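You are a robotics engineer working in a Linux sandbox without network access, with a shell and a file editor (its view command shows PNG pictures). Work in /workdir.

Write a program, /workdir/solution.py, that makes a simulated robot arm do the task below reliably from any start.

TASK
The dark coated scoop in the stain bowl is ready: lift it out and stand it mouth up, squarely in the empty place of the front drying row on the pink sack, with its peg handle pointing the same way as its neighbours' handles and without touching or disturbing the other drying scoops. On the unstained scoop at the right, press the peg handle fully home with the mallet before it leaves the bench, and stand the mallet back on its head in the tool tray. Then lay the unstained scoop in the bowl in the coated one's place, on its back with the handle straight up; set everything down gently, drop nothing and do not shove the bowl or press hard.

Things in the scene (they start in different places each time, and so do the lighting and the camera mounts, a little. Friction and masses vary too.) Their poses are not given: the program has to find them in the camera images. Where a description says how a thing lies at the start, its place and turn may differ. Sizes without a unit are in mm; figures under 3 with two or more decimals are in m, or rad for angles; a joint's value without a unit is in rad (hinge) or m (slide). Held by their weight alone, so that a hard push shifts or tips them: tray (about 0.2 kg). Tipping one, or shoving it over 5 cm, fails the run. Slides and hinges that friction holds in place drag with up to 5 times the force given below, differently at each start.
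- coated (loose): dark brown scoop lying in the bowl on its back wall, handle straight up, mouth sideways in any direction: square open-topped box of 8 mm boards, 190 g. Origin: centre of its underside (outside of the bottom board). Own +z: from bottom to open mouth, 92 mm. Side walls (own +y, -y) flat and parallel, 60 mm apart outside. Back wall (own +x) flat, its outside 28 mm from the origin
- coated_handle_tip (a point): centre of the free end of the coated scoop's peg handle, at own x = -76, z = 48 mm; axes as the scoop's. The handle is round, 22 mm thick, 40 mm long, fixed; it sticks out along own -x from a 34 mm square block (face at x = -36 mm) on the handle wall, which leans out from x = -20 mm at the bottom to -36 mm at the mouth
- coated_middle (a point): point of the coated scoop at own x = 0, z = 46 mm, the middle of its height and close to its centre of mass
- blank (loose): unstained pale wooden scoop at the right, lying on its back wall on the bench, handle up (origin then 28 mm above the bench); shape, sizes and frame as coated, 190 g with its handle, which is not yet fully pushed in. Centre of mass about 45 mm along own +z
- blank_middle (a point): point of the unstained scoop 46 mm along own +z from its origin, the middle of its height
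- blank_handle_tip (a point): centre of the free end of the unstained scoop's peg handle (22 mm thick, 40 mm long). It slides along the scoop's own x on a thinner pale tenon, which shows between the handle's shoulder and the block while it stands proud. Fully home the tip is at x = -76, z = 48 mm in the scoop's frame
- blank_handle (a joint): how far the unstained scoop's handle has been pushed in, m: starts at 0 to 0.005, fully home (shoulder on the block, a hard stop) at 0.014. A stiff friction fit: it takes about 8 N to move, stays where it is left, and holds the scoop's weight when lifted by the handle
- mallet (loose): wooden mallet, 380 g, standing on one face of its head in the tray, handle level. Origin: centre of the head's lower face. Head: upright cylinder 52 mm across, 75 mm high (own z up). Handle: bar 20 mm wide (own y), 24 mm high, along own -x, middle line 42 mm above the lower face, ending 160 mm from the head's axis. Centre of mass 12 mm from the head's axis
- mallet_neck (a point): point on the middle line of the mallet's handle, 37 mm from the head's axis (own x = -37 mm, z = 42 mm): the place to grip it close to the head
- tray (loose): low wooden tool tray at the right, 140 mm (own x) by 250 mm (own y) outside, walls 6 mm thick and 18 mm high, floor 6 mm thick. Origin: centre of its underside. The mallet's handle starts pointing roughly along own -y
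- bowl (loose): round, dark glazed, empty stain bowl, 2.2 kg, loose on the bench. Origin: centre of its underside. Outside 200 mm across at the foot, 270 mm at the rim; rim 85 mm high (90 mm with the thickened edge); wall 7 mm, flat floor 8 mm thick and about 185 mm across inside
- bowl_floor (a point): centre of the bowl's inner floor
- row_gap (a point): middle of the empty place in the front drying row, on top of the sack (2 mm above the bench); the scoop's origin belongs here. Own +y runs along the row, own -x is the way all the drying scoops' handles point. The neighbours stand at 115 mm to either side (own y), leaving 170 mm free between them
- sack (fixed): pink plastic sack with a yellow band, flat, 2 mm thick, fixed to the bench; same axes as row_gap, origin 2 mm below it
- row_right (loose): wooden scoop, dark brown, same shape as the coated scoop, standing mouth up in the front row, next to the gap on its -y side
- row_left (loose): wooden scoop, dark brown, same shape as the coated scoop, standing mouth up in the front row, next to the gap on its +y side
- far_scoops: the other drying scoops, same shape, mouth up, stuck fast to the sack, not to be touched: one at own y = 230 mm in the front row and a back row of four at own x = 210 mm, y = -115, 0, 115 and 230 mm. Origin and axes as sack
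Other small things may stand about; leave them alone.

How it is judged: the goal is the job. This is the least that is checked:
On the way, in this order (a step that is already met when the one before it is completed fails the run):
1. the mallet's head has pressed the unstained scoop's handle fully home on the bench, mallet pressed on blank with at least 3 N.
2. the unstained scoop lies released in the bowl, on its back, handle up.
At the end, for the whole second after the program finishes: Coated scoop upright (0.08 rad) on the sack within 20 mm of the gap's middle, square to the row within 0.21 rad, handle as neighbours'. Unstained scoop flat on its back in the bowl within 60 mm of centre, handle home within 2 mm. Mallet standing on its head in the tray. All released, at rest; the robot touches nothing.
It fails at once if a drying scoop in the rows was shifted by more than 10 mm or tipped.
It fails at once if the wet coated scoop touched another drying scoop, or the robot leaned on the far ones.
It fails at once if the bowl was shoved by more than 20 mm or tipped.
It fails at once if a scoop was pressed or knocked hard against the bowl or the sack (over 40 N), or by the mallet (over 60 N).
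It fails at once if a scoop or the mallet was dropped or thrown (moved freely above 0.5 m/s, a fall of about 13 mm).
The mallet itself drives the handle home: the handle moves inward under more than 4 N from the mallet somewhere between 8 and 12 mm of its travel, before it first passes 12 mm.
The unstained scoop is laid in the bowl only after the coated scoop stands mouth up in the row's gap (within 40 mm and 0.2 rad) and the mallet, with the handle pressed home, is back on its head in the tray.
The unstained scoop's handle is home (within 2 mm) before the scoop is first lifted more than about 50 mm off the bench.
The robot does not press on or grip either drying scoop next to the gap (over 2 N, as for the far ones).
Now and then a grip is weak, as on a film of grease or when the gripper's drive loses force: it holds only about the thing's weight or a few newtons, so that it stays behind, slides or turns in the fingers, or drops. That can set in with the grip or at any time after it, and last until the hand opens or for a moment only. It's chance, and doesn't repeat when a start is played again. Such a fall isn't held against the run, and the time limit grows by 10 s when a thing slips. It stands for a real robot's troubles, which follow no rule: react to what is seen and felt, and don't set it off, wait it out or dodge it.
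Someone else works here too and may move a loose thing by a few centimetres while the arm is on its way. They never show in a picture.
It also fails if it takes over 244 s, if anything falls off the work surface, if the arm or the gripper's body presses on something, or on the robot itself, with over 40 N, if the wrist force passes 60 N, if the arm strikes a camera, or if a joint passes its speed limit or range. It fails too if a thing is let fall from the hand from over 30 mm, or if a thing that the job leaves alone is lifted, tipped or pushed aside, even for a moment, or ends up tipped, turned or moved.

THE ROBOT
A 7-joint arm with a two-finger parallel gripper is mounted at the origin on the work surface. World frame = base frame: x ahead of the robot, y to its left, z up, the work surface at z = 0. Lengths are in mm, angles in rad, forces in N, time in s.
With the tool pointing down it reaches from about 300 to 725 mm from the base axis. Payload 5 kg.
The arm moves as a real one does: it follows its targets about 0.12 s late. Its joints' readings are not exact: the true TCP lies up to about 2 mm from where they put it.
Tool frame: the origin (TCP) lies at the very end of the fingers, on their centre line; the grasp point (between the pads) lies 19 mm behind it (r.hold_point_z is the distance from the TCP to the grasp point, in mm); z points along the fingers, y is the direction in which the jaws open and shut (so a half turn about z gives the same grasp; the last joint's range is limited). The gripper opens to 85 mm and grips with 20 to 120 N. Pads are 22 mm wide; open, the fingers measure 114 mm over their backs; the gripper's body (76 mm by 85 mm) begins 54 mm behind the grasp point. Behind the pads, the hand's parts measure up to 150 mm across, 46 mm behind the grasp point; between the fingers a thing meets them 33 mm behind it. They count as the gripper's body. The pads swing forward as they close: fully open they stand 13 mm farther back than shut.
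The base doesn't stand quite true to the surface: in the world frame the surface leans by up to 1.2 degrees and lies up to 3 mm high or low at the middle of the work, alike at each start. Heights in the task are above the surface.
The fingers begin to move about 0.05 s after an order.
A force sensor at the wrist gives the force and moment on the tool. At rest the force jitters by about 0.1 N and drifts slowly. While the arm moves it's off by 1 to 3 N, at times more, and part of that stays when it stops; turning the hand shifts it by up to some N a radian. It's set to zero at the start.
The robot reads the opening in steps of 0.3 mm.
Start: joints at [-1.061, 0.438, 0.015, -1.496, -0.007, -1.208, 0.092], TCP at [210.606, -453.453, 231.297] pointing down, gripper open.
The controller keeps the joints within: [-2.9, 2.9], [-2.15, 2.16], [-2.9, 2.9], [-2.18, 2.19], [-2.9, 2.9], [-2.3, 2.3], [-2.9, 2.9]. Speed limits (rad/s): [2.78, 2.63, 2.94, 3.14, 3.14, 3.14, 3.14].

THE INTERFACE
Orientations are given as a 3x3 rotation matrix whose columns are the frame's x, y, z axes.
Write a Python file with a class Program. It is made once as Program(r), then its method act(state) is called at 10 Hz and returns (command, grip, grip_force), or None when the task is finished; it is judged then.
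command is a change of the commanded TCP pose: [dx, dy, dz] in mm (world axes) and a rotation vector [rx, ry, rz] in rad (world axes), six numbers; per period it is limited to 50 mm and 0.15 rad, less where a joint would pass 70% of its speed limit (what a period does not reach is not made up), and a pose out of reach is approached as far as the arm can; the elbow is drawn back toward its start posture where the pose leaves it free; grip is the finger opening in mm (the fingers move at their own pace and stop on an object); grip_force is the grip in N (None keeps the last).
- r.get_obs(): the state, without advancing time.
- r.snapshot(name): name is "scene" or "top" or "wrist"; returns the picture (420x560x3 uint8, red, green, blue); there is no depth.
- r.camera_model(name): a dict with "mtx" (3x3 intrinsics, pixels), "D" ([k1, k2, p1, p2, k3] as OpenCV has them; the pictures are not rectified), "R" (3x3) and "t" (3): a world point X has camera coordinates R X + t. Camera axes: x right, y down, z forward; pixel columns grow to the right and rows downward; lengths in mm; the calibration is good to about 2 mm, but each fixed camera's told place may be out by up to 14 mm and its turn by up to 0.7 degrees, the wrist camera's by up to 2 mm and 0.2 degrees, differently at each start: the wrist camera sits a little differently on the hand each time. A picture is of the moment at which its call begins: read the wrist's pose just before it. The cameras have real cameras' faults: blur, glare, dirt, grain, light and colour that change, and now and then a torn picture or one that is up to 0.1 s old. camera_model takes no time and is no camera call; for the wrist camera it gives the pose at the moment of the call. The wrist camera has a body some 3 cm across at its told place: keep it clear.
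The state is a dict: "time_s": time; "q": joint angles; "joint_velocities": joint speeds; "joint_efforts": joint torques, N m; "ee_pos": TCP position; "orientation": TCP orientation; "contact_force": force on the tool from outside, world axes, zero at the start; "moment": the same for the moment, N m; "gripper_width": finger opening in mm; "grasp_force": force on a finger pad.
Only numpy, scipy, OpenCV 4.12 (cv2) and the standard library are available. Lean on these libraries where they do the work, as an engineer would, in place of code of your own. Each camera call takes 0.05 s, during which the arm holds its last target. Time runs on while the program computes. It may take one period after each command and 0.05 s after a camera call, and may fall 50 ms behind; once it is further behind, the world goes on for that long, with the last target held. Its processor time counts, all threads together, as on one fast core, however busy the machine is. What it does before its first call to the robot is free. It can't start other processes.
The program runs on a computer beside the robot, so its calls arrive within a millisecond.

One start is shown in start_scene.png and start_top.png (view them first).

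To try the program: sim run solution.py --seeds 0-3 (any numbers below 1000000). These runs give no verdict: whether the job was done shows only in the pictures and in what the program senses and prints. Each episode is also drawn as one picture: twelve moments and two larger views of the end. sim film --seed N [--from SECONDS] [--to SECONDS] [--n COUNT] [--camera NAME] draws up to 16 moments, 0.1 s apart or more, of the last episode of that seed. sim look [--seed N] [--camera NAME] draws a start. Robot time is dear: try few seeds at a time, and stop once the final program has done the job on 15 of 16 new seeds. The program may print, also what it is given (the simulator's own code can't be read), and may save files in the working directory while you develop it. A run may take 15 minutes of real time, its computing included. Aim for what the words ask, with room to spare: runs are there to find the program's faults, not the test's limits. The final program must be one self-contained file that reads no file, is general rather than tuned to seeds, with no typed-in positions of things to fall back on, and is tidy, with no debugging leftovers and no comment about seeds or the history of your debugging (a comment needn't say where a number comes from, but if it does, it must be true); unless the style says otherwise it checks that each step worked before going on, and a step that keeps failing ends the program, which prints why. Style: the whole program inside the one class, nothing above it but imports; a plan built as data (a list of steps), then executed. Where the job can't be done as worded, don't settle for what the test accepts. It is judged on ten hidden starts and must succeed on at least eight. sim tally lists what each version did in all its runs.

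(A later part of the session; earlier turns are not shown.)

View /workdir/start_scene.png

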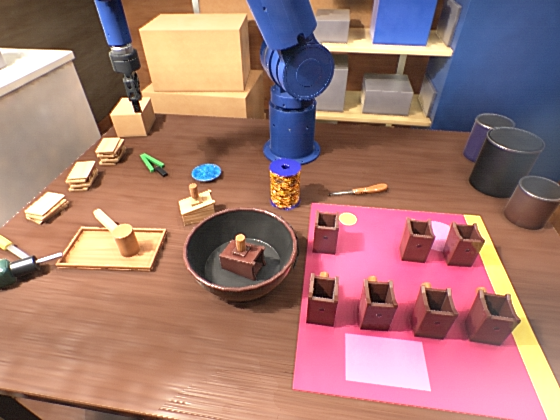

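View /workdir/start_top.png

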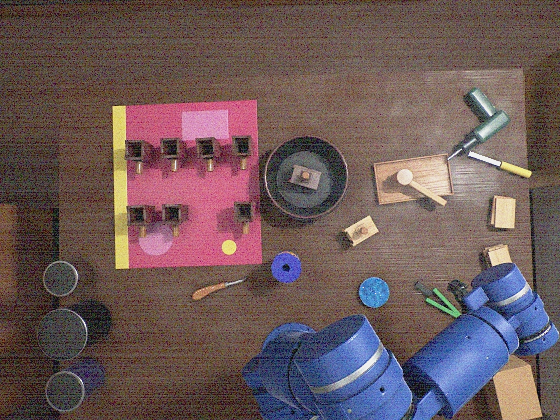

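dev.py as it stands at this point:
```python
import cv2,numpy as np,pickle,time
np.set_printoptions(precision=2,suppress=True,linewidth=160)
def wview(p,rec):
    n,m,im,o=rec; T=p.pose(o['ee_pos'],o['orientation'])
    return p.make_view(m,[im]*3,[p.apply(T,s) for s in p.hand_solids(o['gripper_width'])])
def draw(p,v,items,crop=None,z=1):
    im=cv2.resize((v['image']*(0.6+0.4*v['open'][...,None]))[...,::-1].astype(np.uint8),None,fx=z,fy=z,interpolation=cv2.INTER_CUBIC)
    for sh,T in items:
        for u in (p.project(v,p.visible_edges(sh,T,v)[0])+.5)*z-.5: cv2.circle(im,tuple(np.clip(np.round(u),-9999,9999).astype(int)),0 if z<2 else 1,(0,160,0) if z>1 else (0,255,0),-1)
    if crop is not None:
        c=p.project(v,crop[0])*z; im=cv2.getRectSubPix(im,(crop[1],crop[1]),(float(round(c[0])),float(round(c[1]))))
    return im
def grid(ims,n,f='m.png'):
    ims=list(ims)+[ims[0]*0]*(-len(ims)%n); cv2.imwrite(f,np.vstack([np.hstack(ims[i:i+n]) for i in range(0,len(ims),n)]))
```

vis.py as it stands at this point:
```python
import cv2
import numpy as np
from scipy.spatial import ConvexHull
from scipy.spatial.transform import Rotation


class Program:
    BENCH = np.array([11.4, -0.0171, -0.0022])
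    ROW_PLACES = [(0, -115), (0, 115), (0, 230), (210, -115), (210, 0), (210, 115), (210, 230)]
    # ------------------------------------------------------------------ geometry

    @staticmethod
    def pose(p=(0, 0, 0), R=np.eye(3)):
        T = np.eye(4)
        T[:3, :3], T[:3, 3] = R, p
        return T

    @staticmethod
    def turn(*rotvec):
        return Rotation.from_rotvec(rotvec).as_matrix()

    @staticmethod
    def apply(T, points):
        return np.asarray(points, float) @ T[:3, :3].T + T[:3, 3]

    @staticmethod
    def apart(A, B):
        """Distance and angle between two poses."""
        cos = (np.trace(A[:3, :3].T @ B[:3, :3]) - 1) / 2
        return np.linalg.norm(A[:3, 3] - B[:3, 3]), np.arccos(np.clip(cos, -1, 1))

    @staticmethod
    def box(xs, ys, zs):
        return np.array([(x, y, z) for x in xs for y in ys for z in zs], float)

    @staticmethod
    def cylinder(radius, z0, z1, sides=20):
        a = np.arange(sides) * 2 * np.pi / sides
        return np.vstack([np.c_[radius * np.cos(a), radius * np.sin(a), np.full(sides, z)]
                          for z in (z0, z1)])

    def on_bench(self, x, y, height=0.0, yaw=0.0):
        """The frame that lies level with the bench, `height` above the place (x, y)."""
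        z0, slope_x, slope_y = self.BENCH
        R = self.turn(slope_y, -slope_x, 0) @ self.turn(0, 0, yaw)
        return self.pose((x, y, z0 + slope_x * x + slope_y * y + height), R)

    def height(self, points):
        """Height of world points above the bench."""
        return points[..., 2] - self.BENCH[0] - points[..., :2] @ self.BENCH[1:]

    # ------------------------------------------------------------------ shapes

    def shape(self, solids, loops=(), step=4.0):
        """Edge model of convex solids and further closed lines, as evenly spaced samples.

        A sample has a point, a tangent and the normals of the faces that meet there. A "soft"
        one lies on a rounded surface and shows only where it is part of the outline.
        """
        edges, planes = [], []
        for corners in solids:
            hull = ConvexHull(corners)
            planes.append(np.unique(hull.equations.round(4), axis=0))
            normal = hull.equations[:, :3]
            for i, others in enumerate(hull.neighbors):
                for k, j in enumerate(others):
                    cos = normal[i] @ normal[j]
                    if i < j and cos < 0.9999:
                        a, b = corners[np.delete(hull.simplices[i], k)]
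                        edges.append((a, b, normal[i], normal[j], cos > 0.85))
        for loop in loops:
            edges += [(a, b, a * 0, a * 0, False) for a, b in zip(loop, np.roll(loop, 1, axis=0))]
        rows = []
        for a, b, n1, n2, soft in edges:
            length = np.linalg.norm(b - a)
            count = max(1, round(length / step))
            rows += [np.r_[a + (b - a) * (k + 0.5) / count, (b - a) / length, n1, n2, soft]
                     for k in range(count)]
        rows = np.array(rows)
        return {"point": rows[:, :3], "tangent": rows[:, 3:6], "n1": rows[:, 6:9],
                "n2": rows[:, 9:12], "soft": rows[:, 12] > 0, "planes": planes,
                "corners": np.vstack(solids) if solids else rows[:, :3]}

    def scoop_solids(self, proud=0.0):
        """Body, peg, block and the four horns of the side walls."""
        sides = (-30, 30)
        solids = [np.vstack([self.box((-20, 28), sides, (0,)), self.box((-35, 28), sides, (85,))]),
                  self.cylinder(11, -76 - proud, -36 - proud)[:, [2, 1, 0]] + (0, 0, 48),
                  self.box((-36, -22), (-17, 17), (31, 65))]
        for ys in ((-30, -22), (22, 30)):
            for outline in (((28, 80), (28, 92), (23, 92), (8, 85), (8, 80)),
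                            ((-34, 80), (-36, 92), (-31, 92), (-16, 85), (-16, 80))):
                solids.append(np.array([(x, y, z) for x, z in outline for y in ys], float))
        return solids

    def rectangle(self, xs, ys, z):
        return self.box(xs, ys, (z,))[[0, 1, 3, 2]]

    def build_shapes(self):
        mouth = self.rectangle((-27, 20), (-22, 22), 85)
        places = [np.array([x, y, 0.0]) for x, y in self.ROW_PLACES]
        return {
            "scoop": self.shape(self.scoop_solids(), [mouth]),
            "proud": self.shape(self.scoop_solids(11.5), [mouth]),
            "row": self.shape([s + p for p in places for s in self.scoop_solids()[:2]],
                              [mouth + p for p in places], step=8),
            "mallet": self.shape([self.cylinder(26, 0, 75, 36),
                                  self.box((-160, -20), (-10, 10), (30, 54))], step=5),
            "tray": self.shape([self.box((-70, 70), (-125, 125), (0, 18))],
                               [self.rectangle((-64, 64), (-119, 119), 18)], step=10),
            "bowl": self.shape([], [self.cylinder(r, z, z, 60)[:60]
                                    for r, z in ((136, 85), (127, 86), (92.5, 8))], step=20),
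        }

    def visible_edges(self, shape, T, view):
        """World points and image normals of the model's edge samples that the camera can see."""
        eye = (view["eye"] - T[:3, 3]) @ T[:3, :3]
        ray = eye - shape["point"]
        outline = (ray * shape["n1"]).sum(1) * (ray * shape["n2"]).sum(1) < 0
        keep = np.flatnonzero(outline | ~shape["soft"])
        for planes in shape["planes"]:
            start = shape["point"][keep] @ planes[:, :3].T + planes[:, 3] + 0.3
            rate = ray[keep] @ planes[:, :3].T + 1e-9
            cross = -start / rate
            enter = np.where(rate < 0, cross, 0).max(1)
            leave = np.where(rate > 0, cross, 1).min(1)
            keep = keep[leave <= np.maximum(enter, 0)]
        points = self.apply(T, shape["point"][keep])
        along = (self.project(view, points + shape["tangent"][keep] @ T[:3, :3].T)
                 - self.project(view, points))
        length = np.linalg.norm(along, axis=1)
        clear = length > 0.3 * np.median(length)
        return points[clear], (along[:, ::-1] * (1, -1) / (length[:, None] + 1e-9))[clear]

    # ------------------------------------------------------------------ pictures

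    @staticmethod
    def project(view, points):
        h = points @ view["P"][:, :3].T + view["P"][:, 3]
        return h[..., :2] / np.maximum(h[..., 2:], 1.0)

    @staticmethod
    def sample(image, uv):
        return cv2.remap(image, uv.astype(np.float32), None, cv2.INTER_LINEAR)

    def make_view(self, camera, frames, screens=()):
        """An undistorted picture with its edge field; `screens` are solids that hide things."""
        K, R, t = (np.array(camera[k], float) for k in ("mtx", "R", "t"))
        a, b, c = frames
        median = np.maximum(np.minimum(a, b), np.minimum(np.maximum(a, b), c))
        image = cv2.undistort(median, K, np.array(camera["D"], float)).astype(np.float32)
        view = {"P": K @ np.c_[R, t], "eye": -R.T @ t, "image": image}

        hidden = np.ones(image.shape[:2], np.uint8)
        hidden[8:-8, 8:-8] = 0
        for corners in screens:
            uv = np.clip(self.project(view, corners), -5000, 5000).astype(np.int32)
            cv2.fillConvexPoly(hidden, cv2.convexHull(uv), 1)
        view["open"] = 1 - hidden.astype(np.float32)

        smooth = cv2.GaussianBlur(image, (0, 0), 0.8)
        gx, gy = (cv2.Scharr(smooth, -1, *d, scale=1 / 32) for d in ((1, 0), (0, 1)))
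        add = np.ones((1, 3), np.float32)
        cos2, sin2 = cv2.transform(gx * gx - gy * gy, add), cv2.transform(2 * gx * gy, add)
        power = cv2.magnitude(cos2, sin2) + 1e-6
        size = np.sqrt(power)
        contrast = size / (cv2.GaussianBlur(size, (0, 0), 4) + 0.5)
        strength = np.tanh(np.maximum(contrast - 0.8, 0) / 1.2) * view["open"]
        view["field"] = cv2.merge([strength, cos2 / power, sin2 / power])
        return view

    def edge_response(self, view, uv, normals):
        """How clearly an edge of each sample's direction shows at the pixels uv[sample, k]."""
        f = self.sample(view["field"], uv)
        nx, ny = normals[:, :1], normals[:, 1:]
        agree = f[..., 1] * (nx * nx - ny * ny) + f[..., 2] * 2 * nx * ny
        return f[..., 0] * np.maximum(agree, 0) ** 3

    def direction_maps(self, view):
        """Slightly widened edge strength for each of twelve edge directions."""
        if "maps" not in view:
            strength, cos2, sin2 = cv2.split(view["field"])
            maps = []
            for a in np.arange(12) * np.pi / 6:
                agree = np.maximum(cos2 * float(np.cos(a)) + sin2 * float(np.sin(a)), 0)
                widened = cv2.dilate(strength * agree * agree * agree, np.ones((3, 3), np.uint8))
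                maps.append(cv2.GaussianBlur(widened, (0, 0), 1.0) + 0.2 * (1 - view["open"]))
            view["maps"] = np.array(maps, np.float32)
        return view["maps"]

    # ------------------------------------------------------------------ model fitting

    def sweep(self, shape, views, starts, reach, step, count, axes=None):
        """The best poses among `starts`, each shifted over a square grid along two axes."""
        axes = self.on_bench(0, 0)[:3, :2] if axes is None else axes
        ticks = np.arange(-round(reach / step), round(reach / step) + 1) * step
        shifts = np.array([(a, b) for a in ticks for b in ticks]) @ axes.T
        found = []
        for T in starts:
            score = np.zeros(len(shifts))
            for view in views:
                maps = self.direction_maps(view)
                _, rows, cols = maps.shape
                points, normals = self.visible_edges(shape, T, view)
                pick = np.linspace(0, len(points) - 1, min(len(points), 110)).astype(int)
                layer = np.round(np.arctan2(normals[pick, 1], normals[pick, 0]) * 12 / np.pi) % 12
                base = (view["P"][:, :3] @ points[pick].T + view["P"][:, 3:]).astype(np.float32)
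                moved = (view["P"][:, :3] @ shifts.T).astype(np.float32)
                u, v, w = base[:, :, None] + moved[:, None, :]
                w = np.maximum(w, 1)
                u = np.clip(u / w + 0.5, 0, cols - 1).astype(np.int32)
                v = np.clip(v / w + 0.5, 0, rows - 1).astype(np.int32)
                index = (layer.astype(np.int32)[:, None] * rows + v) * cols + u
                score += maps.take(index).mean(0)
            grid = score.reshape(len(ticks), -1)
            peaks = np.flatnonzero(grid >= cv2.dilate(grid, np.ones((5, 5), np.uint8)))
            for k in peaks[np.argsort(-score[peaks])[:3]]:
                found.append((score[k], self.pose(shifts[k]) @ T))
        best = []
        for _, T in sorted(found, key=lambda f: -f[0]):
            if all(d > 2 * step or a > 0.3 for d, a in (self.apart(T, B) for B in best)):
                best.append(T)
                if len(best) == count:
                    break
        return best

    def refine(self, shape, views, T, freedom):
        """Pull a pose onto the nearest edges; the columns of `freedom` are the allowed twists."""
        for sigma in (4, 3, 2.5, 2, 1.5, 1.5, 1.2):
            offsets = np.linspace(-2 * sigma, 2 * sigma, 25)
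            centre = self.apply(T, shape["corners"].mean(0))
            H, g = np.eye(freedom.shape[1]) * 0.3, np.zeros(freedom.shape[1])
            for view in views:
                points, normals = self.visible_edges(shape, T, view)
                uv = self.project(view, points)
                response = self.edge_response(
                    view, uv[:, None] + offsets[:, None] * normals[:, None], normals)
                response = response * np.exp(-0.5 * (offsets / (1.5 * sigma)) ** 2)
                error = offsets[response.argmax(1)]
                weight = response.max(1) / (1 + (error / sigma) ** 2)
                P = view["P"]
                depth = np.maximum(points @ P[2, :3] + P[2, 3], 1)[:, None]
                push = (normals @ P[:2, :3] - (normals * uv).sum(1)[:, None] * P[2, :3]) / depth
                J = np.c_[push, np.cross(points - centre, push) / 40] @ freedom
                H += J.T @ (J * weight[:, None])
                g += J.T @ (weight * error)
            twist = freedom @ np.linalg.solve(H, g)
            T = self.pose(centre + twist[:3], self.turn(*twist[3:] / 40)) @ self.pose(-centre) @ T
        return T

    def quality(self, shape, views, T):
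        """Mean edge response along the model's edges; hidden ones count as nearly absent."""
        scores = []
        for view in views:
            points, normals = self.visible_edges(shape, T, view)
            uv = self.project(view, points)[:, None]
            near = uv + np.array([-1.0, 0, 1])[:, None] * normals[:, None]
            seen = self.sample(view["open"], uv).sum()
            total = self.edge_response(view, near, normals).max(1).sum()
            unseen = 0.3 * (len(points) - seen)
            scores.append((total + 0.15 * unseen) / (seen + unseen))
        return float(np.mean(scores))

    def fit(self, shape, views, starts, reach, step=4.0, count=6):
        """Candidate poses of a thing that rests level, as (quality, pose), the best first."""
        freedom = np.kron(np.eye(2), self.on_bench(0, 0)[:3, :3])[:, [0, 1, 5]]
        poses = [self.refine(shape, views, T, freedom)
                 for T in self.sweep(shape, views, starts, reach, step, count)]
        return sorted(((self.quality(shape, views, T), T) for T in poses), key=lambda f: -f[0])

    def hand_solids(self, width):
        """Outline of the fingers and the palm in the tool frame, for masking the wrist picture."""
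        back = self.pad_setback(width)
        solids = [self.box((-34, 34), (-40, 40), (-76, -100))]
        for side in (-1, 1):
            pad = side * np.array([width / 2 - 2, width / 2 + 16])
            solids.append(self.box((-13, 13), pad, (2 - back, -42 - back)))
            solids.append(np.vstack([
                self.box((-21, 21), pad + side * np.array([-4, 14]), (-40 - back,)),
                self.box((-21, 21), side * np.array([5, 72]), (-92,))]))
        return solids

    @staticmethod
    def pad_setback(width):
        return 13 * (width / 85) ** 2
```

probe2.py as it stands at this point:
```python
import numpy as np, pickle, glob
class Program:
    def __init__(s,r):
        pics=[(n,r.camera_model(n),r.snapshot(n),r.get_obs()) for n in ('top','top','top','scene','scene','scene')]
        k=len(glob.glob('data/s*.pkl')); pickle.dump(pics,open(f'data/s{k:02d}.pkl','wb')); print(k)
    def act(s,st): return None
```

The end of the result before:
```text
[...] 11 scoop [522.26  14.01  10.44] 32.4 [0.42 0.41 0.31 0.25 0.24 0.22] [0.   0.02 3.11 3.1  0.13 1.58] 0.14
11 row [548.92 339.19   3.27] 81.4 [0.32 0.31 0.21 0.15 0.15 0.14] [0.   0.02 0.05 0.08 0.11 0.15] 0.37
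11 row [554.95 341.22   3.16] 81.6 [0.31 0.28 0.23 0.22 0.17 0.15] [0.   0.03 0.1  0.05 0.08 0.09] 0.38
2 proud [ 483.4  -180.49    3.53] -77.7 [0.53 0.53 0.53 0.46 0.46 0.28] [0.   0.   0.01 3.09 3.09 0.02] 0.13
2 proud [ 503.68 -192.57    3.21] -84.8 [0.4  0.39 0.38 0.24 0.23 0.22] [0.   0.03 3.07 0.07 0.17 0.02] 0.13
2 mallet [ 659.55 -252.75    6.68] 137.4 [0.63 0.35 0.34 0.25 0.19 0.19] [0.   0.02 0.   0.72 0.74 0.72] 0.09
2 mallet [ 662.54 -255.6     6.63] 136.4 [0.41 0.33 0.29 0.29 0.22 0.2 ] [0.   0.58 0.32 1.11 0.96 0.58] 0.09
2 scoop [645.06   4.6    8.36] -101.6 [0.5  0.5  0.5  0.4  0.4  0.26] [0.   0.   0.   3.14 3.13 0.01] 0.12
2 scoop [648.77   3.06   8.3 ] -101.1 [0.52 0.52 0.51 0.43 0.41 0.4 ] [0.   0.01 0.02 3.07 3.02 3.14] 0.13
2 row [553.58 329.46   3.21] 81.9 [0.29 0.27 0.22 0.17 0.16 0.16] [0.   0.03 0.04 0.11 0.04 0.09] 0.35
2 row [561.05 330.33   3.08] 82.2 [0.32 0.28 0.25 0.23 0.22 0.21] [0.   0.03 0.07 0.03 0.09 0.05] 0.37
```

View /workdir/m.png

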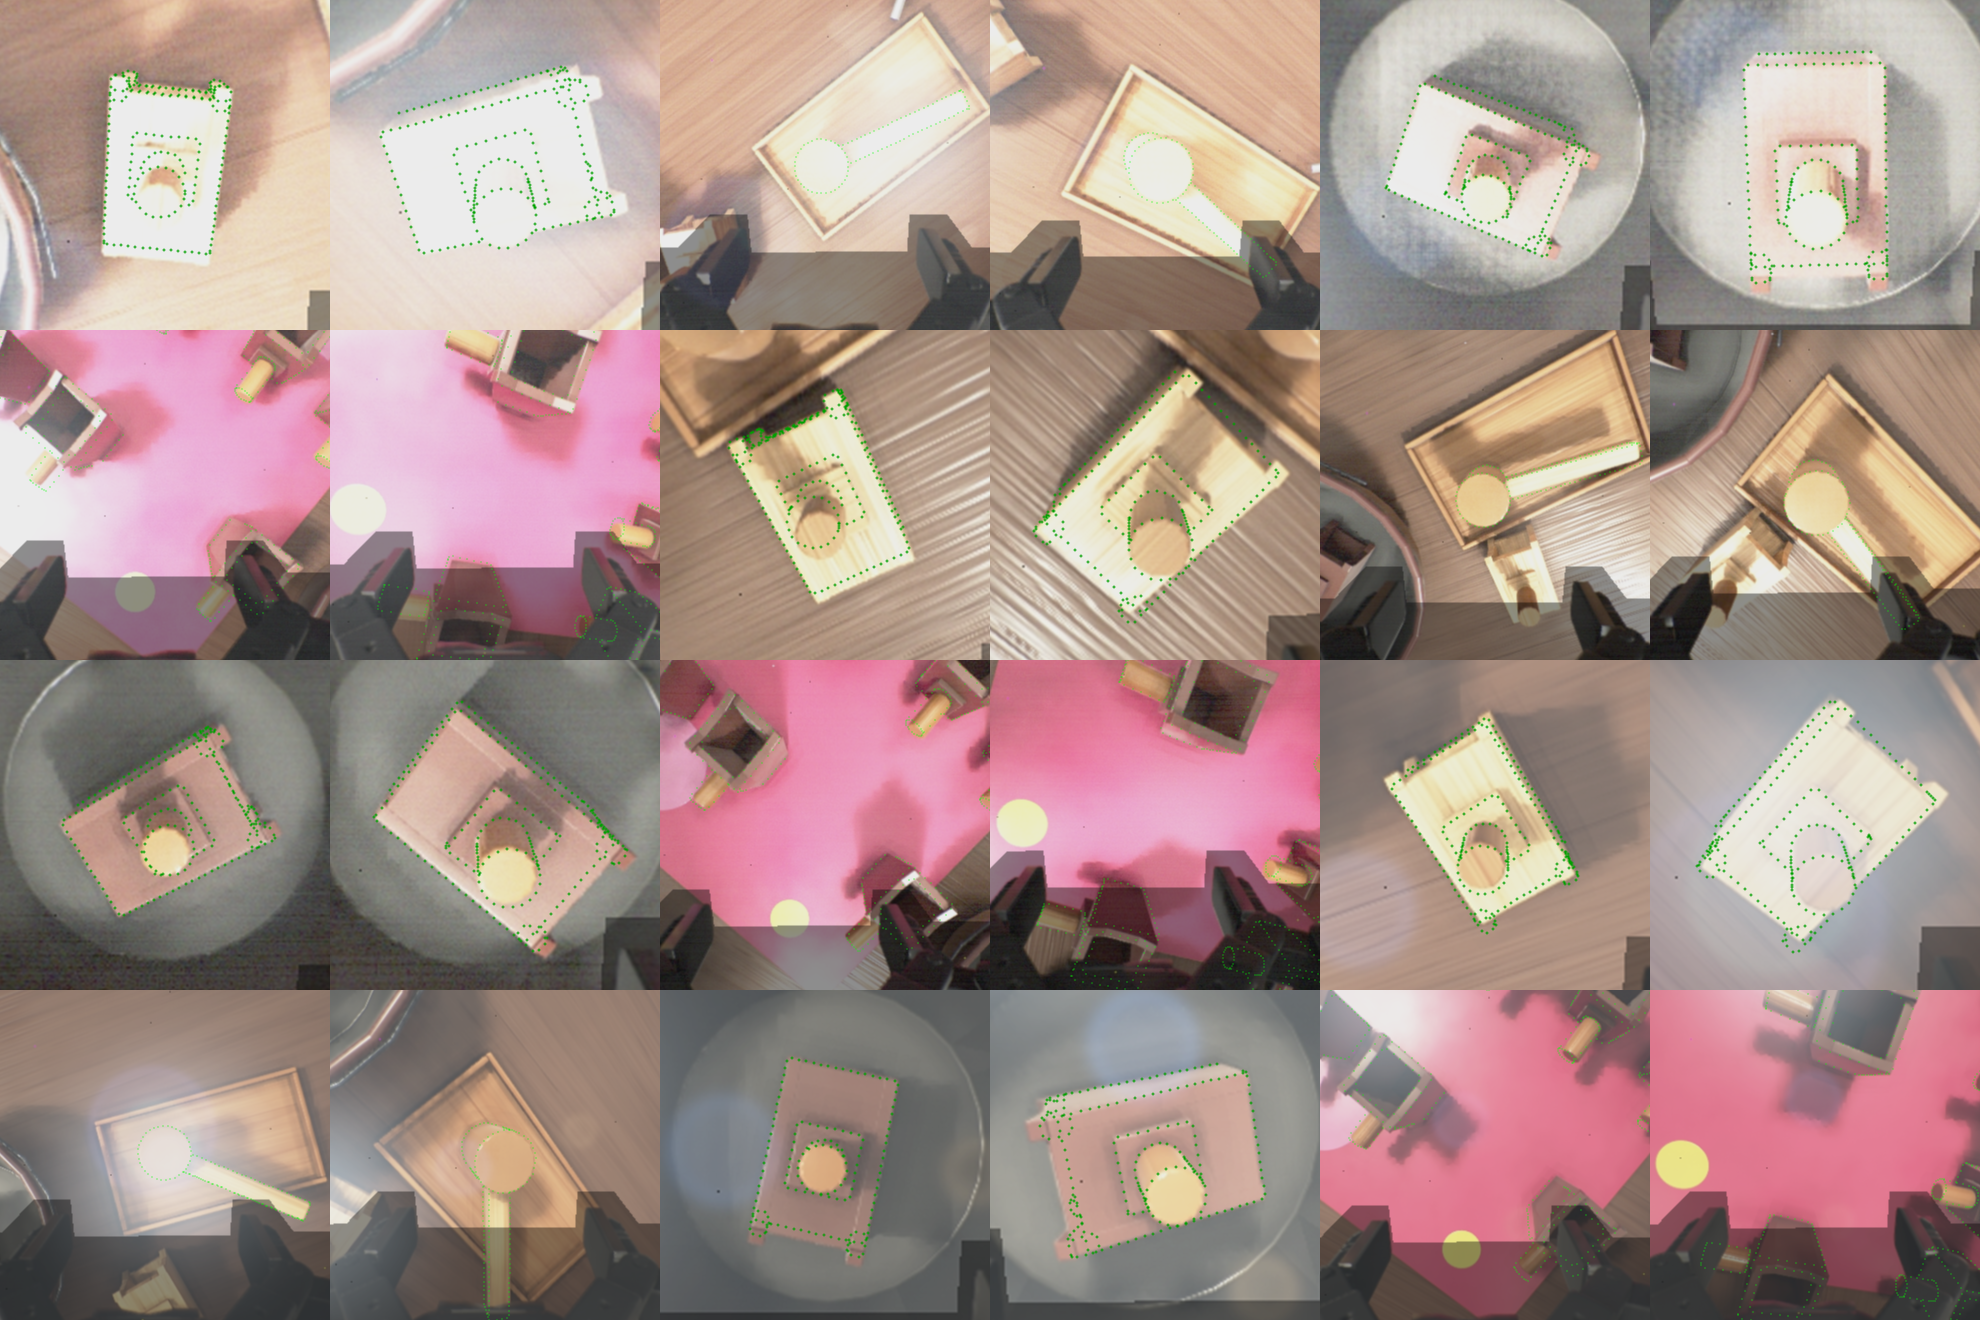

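```bash
cd /workdir; cat > t2.py <<'E'
from dev import *; from vis import Program
p=Program()
def mk(top=92,horn=98,hw=6,mid=10,xt=-36,proud=0):
    sides=(-30,30); xw=lambda z:-20+(xt+20)*z/top
    s=[np.vstack([p.box((-20,28),sides,(0,)),p.box((xt,28),sides,(top,))]),p.cylinder(11,-76-proud,-36-proud)[:,[2,1,0]]+(0,0,48),p.box((-36,-22),(-17,17),(31,65))]
    for ys in ((-30,-22),(22,30)):
        for o in (((28,top-1),(28,horn),(28-hw,horn),(mid,top),(mid,top-1)),((xt,top-1),(xt,horn),(xt+hw,horn),(-8-mid,top),(-8-mid,top-1))):
            s.append(np.array([(x,y,z) for x,z in o for y in ys],float))
    return p.shape(s,[p.rectangle((xt+8,20),(-22,22),top)],step=2)
back=p.pose((0,0,28),p.turn(0,np.pi/2,0))@p.pose((0,0,-46))
C={0:(565,7,-110),11:(520,14,-57.5),2:(647,4,168.5)}
sh=mk(); cases=[]
for k,(x,y,a) in C.items():
    pics=pickle.load(open(f'data/w{k}.pkl','rb'))[1]
    for j in {0:(0,4,5),11:(0,2,4,5),2:(4,5)}[k]:
        v=wview(p,pics[j]); f=p.fit(sh,[v],[p.on_bench(x,y,8,np.radians(a))@back],12,2)
        T=p.refine(sh,[v],f[0][1],np.eye(6)[:,[0,1,2,5]]); cases.append((v,T)); print(k,j,p.apply(f[0][1],(28,0,46)),p.apply(T,(28,0,46)),f[0][0],p.quality(sh,[v],T))
def ev(**kw):
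    s=mk(**kw); return np.mean([p.quality(s,[v],p.refine(s,[v],T,np.eye(6)[:,[0,1,2,5]])) for v,T in cases])
for n,vals in dict(top=(86,88,90,92,94),horn=(94,96,98,100),hw=(2,4,6,8),mid=(4,8,12,16),xt=(-34,-35,-36,-37)).items(): print(n,[(x,round(ev(**{n:x}),3)) for x in vals])
grid([draw(p,v,[(sh,T)],(p.apply(T,(-15,0,46)),560),4) for v,T in cases],3)
E
python3 t2.py
```

View /workdir/m.png

```text
0 0 [562.77   8.25   9.76] [562.53  10.12   7.3 ] 0.4152885337801504 0.4119830049589819
0 4 [563.15   7.77   9.75] [562.15   8.04   5.39] 0.4477488486130034 0.46941303826005737
0 5 [566.45   6.56   9.7 ] [566.29   6.12   7.53] 0.4535325857469361 0.46387248218932964
11 0 [517.27  15.26  10.52] [517.93  20.27   4.27] 0.4070795039365116 0.4313118382560678
11 2 [517.42  14.52  10.52] [516.92  16.81   7.6 ] 0.37872381395003796 0.3845488065278977
11 4 [517.83  15.73  10.51] [516.34  15.83   4.05] 0.48924620902942895 0.5215721816900566
11 5 [521.59  15.06  10.45] [521.14  13.02   3.95] 0.44249437746746006 0.48556790619746654
2 4 [645.81   4.42   8.35] [645.46   4.53   4.11] 0.576605477164428 0.5885689925990985
2 5 [648.96   2.99   8.3 ] [648.96   2.3    5.47] 0.5837108493333264 0.594762370474674
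top [(86, np.float64(0.422)), (88, np.float64(0.453)), (90, np.float64(0.478)), (92, np.float64(0.484)), (94, np.float64(0.468))]
horn [(94, np.float64(0.48)), (96, np.float64(0.485)), (98, np.float64(0.484)), (100, np.float64(0.473))]
hw [(2, np.float64(0.483)), (4, np.float64(0.484)), (6, np.float64(0.484)), (8, np.float64(0.482))]
mid [(4, np.float64(0.482)), (8, np.float64(0.482)), (12, np.float64(0.483)), (16, np.float64(0.481))]
xt [(-34, np.float64(0.482)), (-35, np.float64(0.484)), (-36, np.float64(0.484)), (-37, np.float64(0.482))]
```

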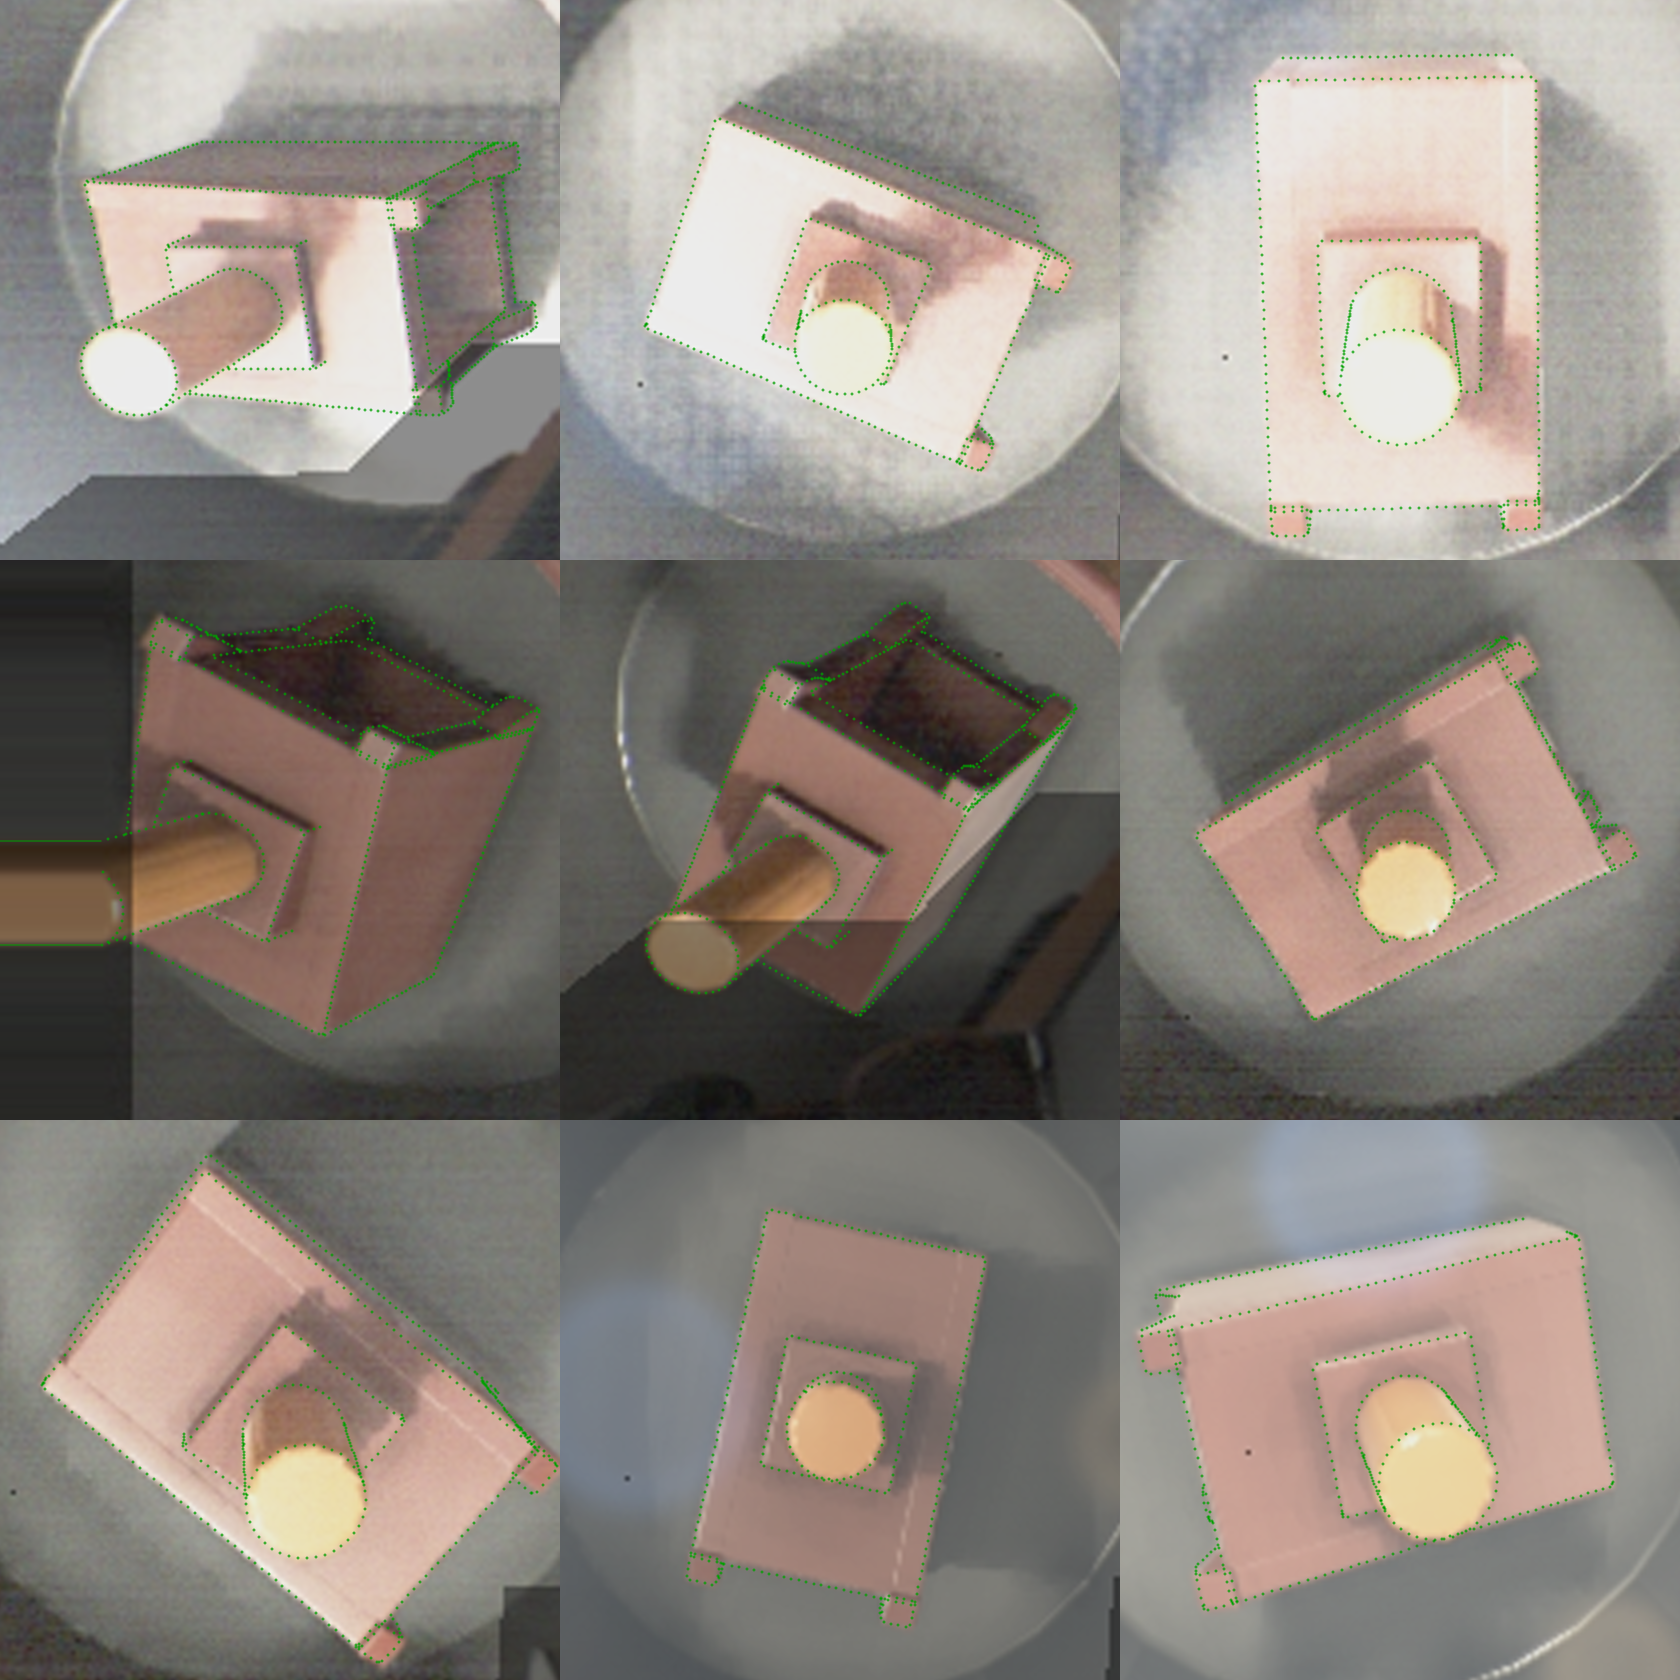

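```bash
cd /workdir; python3 - <<'E'
s=open('vision.txt').read()
s=s.replace("self.box((-35, 28), sides, (85,))","self.box((-35.5, 28), sides, (91,))")
s=s.replace("""(((28, 80), (28, 92), (23, 92), (8, 85), (8, 80)),
                            ((-34, 80), (-36, 92), (-31, 92), (-16, 85), (-16, 80)))""","""(((28, 90), (28, 97), (23, 97), (8, 91), (8, 90)),
                            ((-35.5, 90), (-35.5, 97), (-31, 97), (-16, 91), (-16, 90)))""")
s=s.replace("(-27, 20), (-22, 22), 85)","(-27.5, 20), (-22, 22), 91)")
s=s.replace("""        for sigma in (4, 3,""","""        total = np.zeros(freedom.shape[1])
        for sigma in (4, 3,""")
s=s.replace("H, g = np.eye(freedom.shape[1]) * 0.3, np.zeros(freedom.shape[1])","H, g = 0.3 * np.eye(len(total)), -0.3 * total")
s=s.replace("""            twist = freedom @ np.linalg.solve(H, g)
""","""            change = np.linalg.solve(H, g)
            total += change
            twist = freedom @ change
""")
s=s.replace("""[:, [0, 1, 5]]
        poses = [self.refine(shape, views, T, freedom)
                 for T in self.sweep(shape, views, starts, reach, step, count)]
        return sorted(((self.quality(shape, views, T), T) for T in poses), key=lambda f: -f[0])
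""","""[:, [0, 1, 2, 5]]
        found = []
        for start in self.sweep(shape, views, starts, reach, step, count):
            T = self.refine(shape, views, start, freedom)
            drift = self.height(T[:3, 3]) - self.height(start[:3, 3])
            found.append((self.quality(shape, views, T), self.pose((0, 0, -drift)) @ T))
        return sorted(found, key=lambda f: -f[0])
""")
s=s.replace("self.box((-34, 34), (-40, 40), (-76, -100))","self.box((-24, 24), (-40, 40), (-72, -100))")
open('vision.txt','w').write(s)
E
cat > coarse.txt <<'E'
    # ------------------------------------------------------------------ overview

    def spun(self, x, y, height, rest=np.eye(4), yaws=np.arange(36) * np.pi / 18):
        return [self.on_bench(x, y, height, yaw) @ rest for yaw in yaws]

    def bench_map(self, view, height, cell=4.0):
        """The picture as seen on a plane above the bench, with each cell's world point."""
        x, y = np.meshgrid(np.arange(150, 900, cell), np.arange(-750, 750, cell), indexing="ij")
        points = np.dstack([x, y, self.BENCH[0] + self.BENCH[1] * x + self.BENCH[2] * y + height])
        return self.sample(view["image"], self.project(view, points)), points

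    def within(self, points, T, xs, ys):
        """Which points lie over the rectangle xs, ys of the frame T."""
        x, y, _ = np.moveaxis(self.apply(np.linalg.inv(T), points), -1, 0)
        return (xs[0] < x) & (x < xs[1]) & (ys[0] < y) & (y < ys[1])

    def blobs(self, contrast, points, count):
        """World points of the strongest local maxima of a bench map."""
        peaks = (contrast >= cv2.dilate(contrast, np.ones((15, 15), np.uint8))) & (contrast > 0)
        return points[peaks][np.argsort(-contrast[peaks])[:count]]

    def overview(self, view):
        """Rough poses of the bowl, the row and the tray, and likely places of the pale scoop."""
        shapes, views = self.shapes, [view]
        colours, points = self.bench_map(view, 55)
        red, green, blue = cv2.split(np.log(colours + 10))
        blur = lambda image, mm: cv2.GaussianBlur(image, (0, 0), mm / 4)
        radius = np.linalg.norm(points[..., :2], axis=-1)
        reachable = (radius > 280) & (radius < 780)

        dark = (blur(red, 160) - blur(red, 70)) * reachable
        bowl = max((self.fit(shapes["bowl"], views, self.spun(x, y, 0, yaws=[0]), 90, 5, 3)[0]
                    for x, y, _ in self.blobs(dark, points, 4)), key=lambda f: f[0])[1]

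        pink = blur(np.clip(np.minimum(red - green, 2 * (blue - green)), 0, 0.3), 110)
        x, y, _ = self.blobs(pink, points, 1)[0]
        middle = self.pose(-np.r_[np.mean(self.ROW_PLACES, axis=0), 0])
        row = self.fit(shapes["row"], views,
                       self.spun(x, y, self.SACK, middle, np.arange(-0.6, 0.6, 0.04)), 230, 6, 4)[0][1]

        right = reachable & (points[..., 1] < bowl[1, 3])
        x, y, _ = points[right].mean(0)
        tray = self.fit(shapes["tray"], views,
                        self.spun(x, y, 0, yaws=np.arange(-0.8, 0.8, 0.06)), 330, 6, 6)[0][1]

        free = (right & ~self.within(points, tray, (-80, 80), (-135, 135))
                & (np.linalg.norm(points - bowl[:3, 3], axis=-1) > 155))
        light = (red + green) / 2
        pale = (blur(light, 18) - blur(light, 55)) * free
        blanks = [self.fit(shapes["scoop"], views, self.spun(x, y, 0, self.ON_BACK)[:18], 25, 5, 2)[0]
                  + (pale[np.all(points == (x, y, z), axis=-1)][0],)
                  for x, y, z in self.blobs(pale, points, 4)]
        blanks.sort(key=lambda f: -f[0] * np.sqrt(f[2]))
        return bowl, row, tray, blanks

E
cat >> consts.txt <<'E'
    SACK = 2
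    ON_BACK = np.array([[0, 0, 1, -46], [0, 1, 0, 0], [-1, 0, 0, 28], [0, 0, 0, 1]], float)
E
cat head.txt consts.txt vision.txt coarse.txt > vis.py
cat > t3.py <<'E'
from dev import *; from vis import Program
p=Program(); p.shapes=S=p.build_shapes(); ims=[]
for k in range(20):
    d=pickle.load(open(f'data/s{k:02d}.pkl','rb')); t=time.time()
    v=p.make_view(d[0][1],[q[2] for q in d[:3]]); b,r,tr,bl=p.overview(v)
    q=lambda n,T:round(p.quality(S[n],[v],T),2)
    print(k,round(time.time()-t,1),b[:2,3],q('bowl',b),r[:2,3],q('row',r),tr[:2,3],q('tray',tr),[(round(a,2),round(float(c),2)) for a,_,c in bl])
    ims.append(draw(p,v,[(S['bowl'],b),(S['row'],r),(S['tray'],tr),(S['scoop'],bl[0][1])])[60:300,50:500])
grid(ims,4)
E
OMP_NUM_THREADS=1 python3 t3.py
```

View /workdir/m.png

```text
0 1.1 [567.8    9.04] 0.54 [587.41 327.48] 0.3 [ 553.22 -432.51] 0.67 [(0.5, 0.49), (0.27, 0.43), (0.24, 0.24), (0.26, 0.19)]
1 1.2 [622.2   23.91] 0.62 [561.94 382.52] 0.33 [ 597.74 -271.53] 0.61 [(0.35, 0.38), (0.41, 0.25), (0.27, 0.48), (0.18, 0.23)]
2 1.4 [656.8    9.07] 0.54 [566.01 333.9 ] 0.37 [ 655.51 -301.25] 0.53 [(0.5, 0.48), (0.32, 0.48), (0.24, 0.28), (0.19, 0.16)]
3 1.7 [454.86 -80.21] 0.65 [489.55 230.04] 0.39 [ 603.23 -371.08] 0.63 [(0.46, 0.47), (0.26, 0.44), (0.22, 0.29), (0.19, 0.16)]
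4 1.5 [425.97  19.11] 0.64 [590.01 342.77] 0.36 [ 658.32 -244.1 ] 0.65 [(0.5, 0.28), (0.33, 0.3), (0.27, 0.45), (0.24, 0.41)]
5 1.7 [650.47 -22.33] 0.66 [590.28 356.13] 0.3 [ 523.61 -431.9 ] 0.75 [(0.41, 0.36), (0.29, 0.41), (0.32, 0.26), (0.26, 0.22)]
6 1.4 [573.71 -36.74] 0.5 [571.7  325.42] 0.35 [ 628.35 -369.89] 0.51 [(0.44, 0.29), (0.25, 0.51), (0.26, 0.21), (0.18, 0.33)]
7 1.1 [608.77 -38.35] 0.64 [576.88 362.07] 0.38 [ 612.9  -353.64] 0.61 [(0.44, 0.41), (0.28, 0.43), (0.3, 0.18), (0.26, 0.19)]
8 1.0 [665.22   6.43] 0.64 [570.37 345.86] 0.32 [ 562.77 -442.59] 0.66 [(0.3, 0.4), (0.39, 0.23), (0.22, 0.27), (0.2, 0.28)]
9 1.1 [485.12 -84.76] 0.48 [609.01 332.55] 0.27 [ 610.05 -398.43] 0.65 [(0.41, 0.3), (0.27, 0.38), (0.26, 0.24), (0.28, 0.19)]
10 1.1 [610.67   7.57] 0.6 [594.25 328.2 ] 0.34 [ 555.25 -358.02] 0.65 [(0.51, 0.38), (0.27, 0.51), (0.32, 0.28), (0.22, 0.3)]
11 1.1 [503.44  18.98] 0.51 [532.84 340.72] 0.34 [ 544.01 -263.  ] 0.56 [(0.27, 0.21), (0.23, 0.24), (0.31, 0.1), (0.23, 0.1)]
12 1.1 [434.99 -31.38] 0.6 [556.96 379.8 ] 0.34 [ 574.08 -375.44] 0.62 [(0.45, 0.32), (0.21, 0.35), (0.17, 0.36), (0.16, 0.26)]
13 1.0 [498.06  51.6 ] 0.53 [609.18 376.83] 0.33 [ 683.44 -282.08] 0.59 [(0.47, 0.35), (0.25, 0.38), (0.34, 0.16), (0.23, 0.22)]
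14 1.1 [645.75 -22.3 ] 0.63 [588.77 345.07] 0.35 [ 527.64 -429.14] 0.55 [(0.47, 0.26), (0.28, 0.44), (0.28, 0.21), (0.3, 0.14)]
15 1.1 [550.32 -24.08] 0.69 [583.27 367.31] 0.34 [ 581.6  -375.62] 0.7 [(0.41, 0.24), (0.22, 0.4), (0.29, 0.17), (0.18, 0.12)]
16 1.1 [517.77  -4.19] 0.61 [563.64 324.52] 0.33 [ 640.8  -310.33] 0.61 [(0.23, 0.29), (0.21, 0.25), (0.19, 0.24), (0.14, 0.28)]
17 1.2 [554.03  15.5 ] 0.65 [576.63 328.73] 0.31 [ 543.96 -377.5 ] 0.62 [(0.44, 0.27), (0.35, 0.36), (0.24, 0.44), (0.25, 0.38)]
18 1.1 [491.74  56.05] 0.64 [569.11 356.5 ] 0.36 [ 542.6  -449.41] 0.57 [(0.31, 0.29), (0.31, 0.18), (0.22, 0.32), (0.27, 0.18)]
19 1.2 [582.02  46.68] 0.63 [572.03 381.82] 0.36 [ 561.83 -437.16] 0.71 [(0.48, 0.26), (0.48, 0.25), (0.24, 0.37), (0.25, 0.27)]
```

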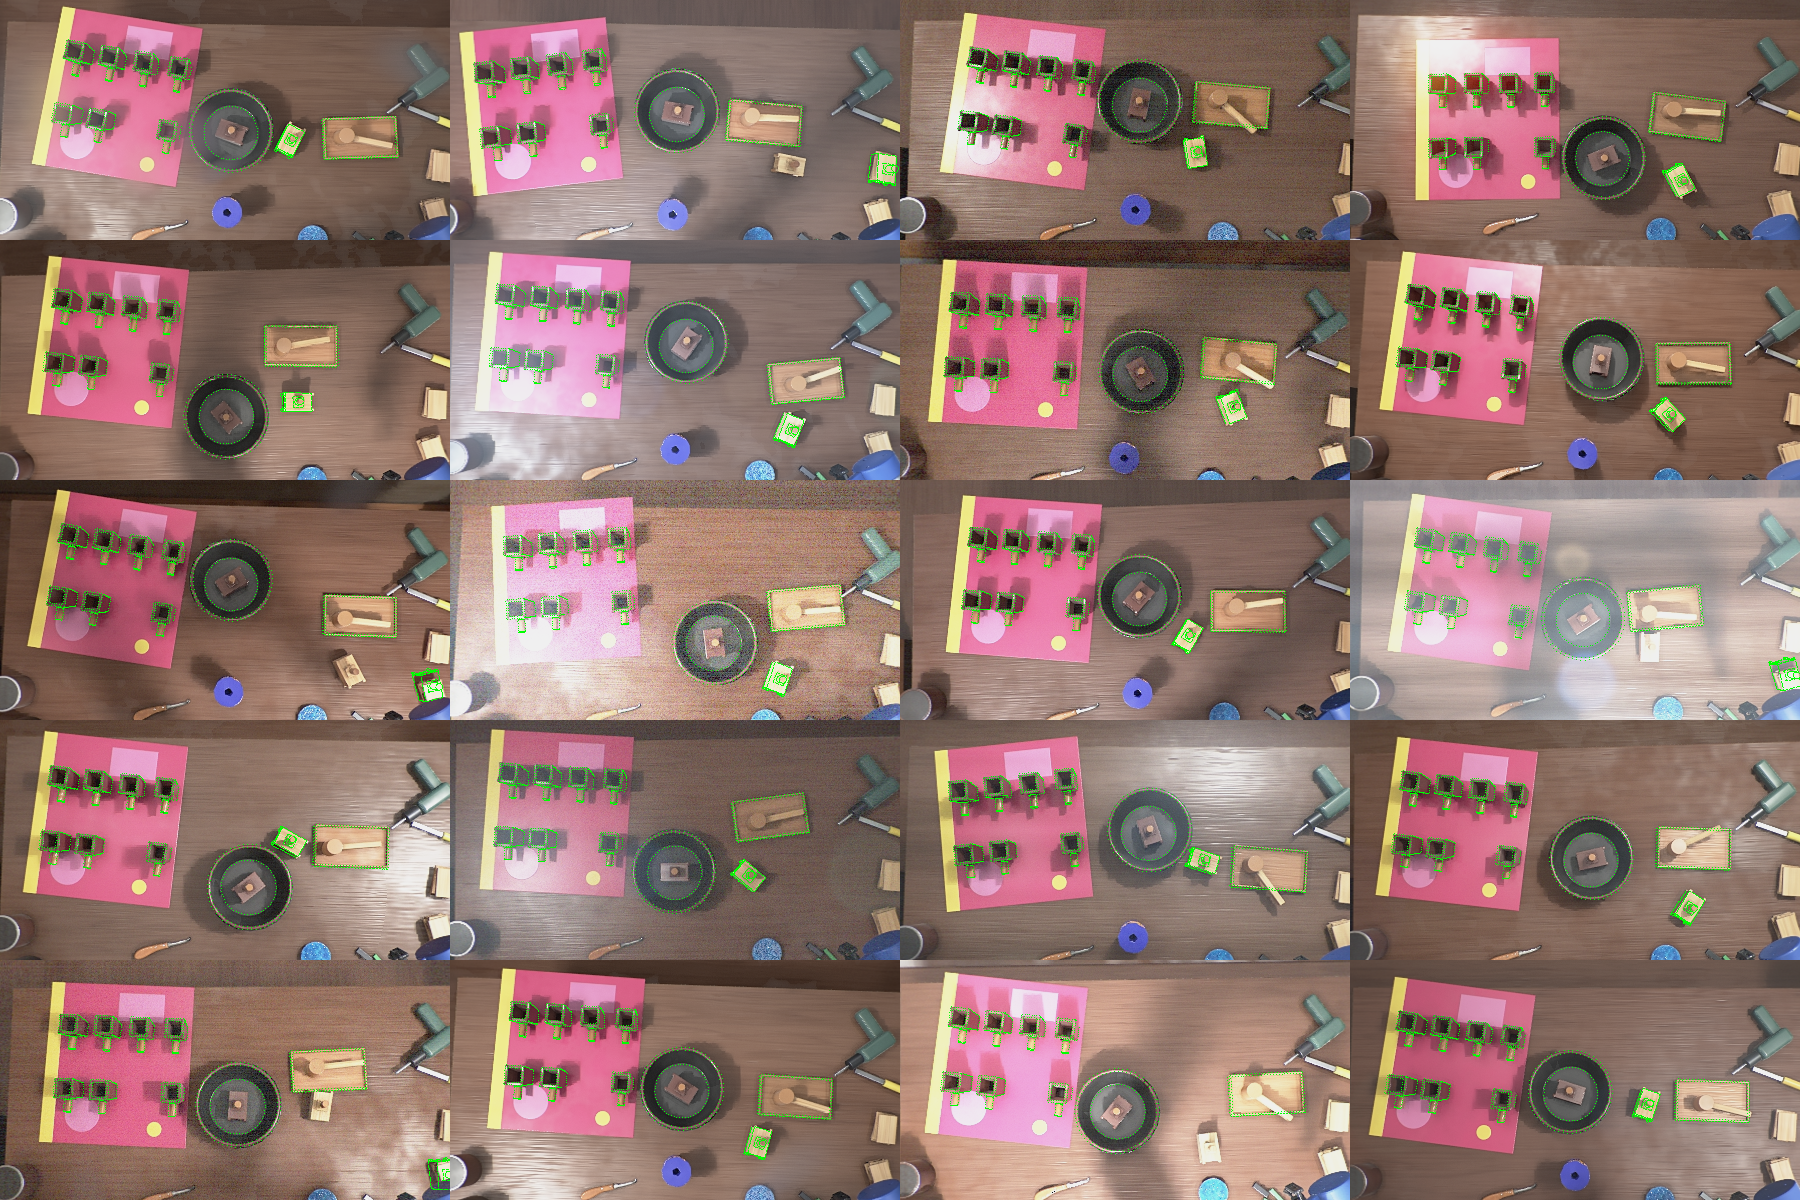

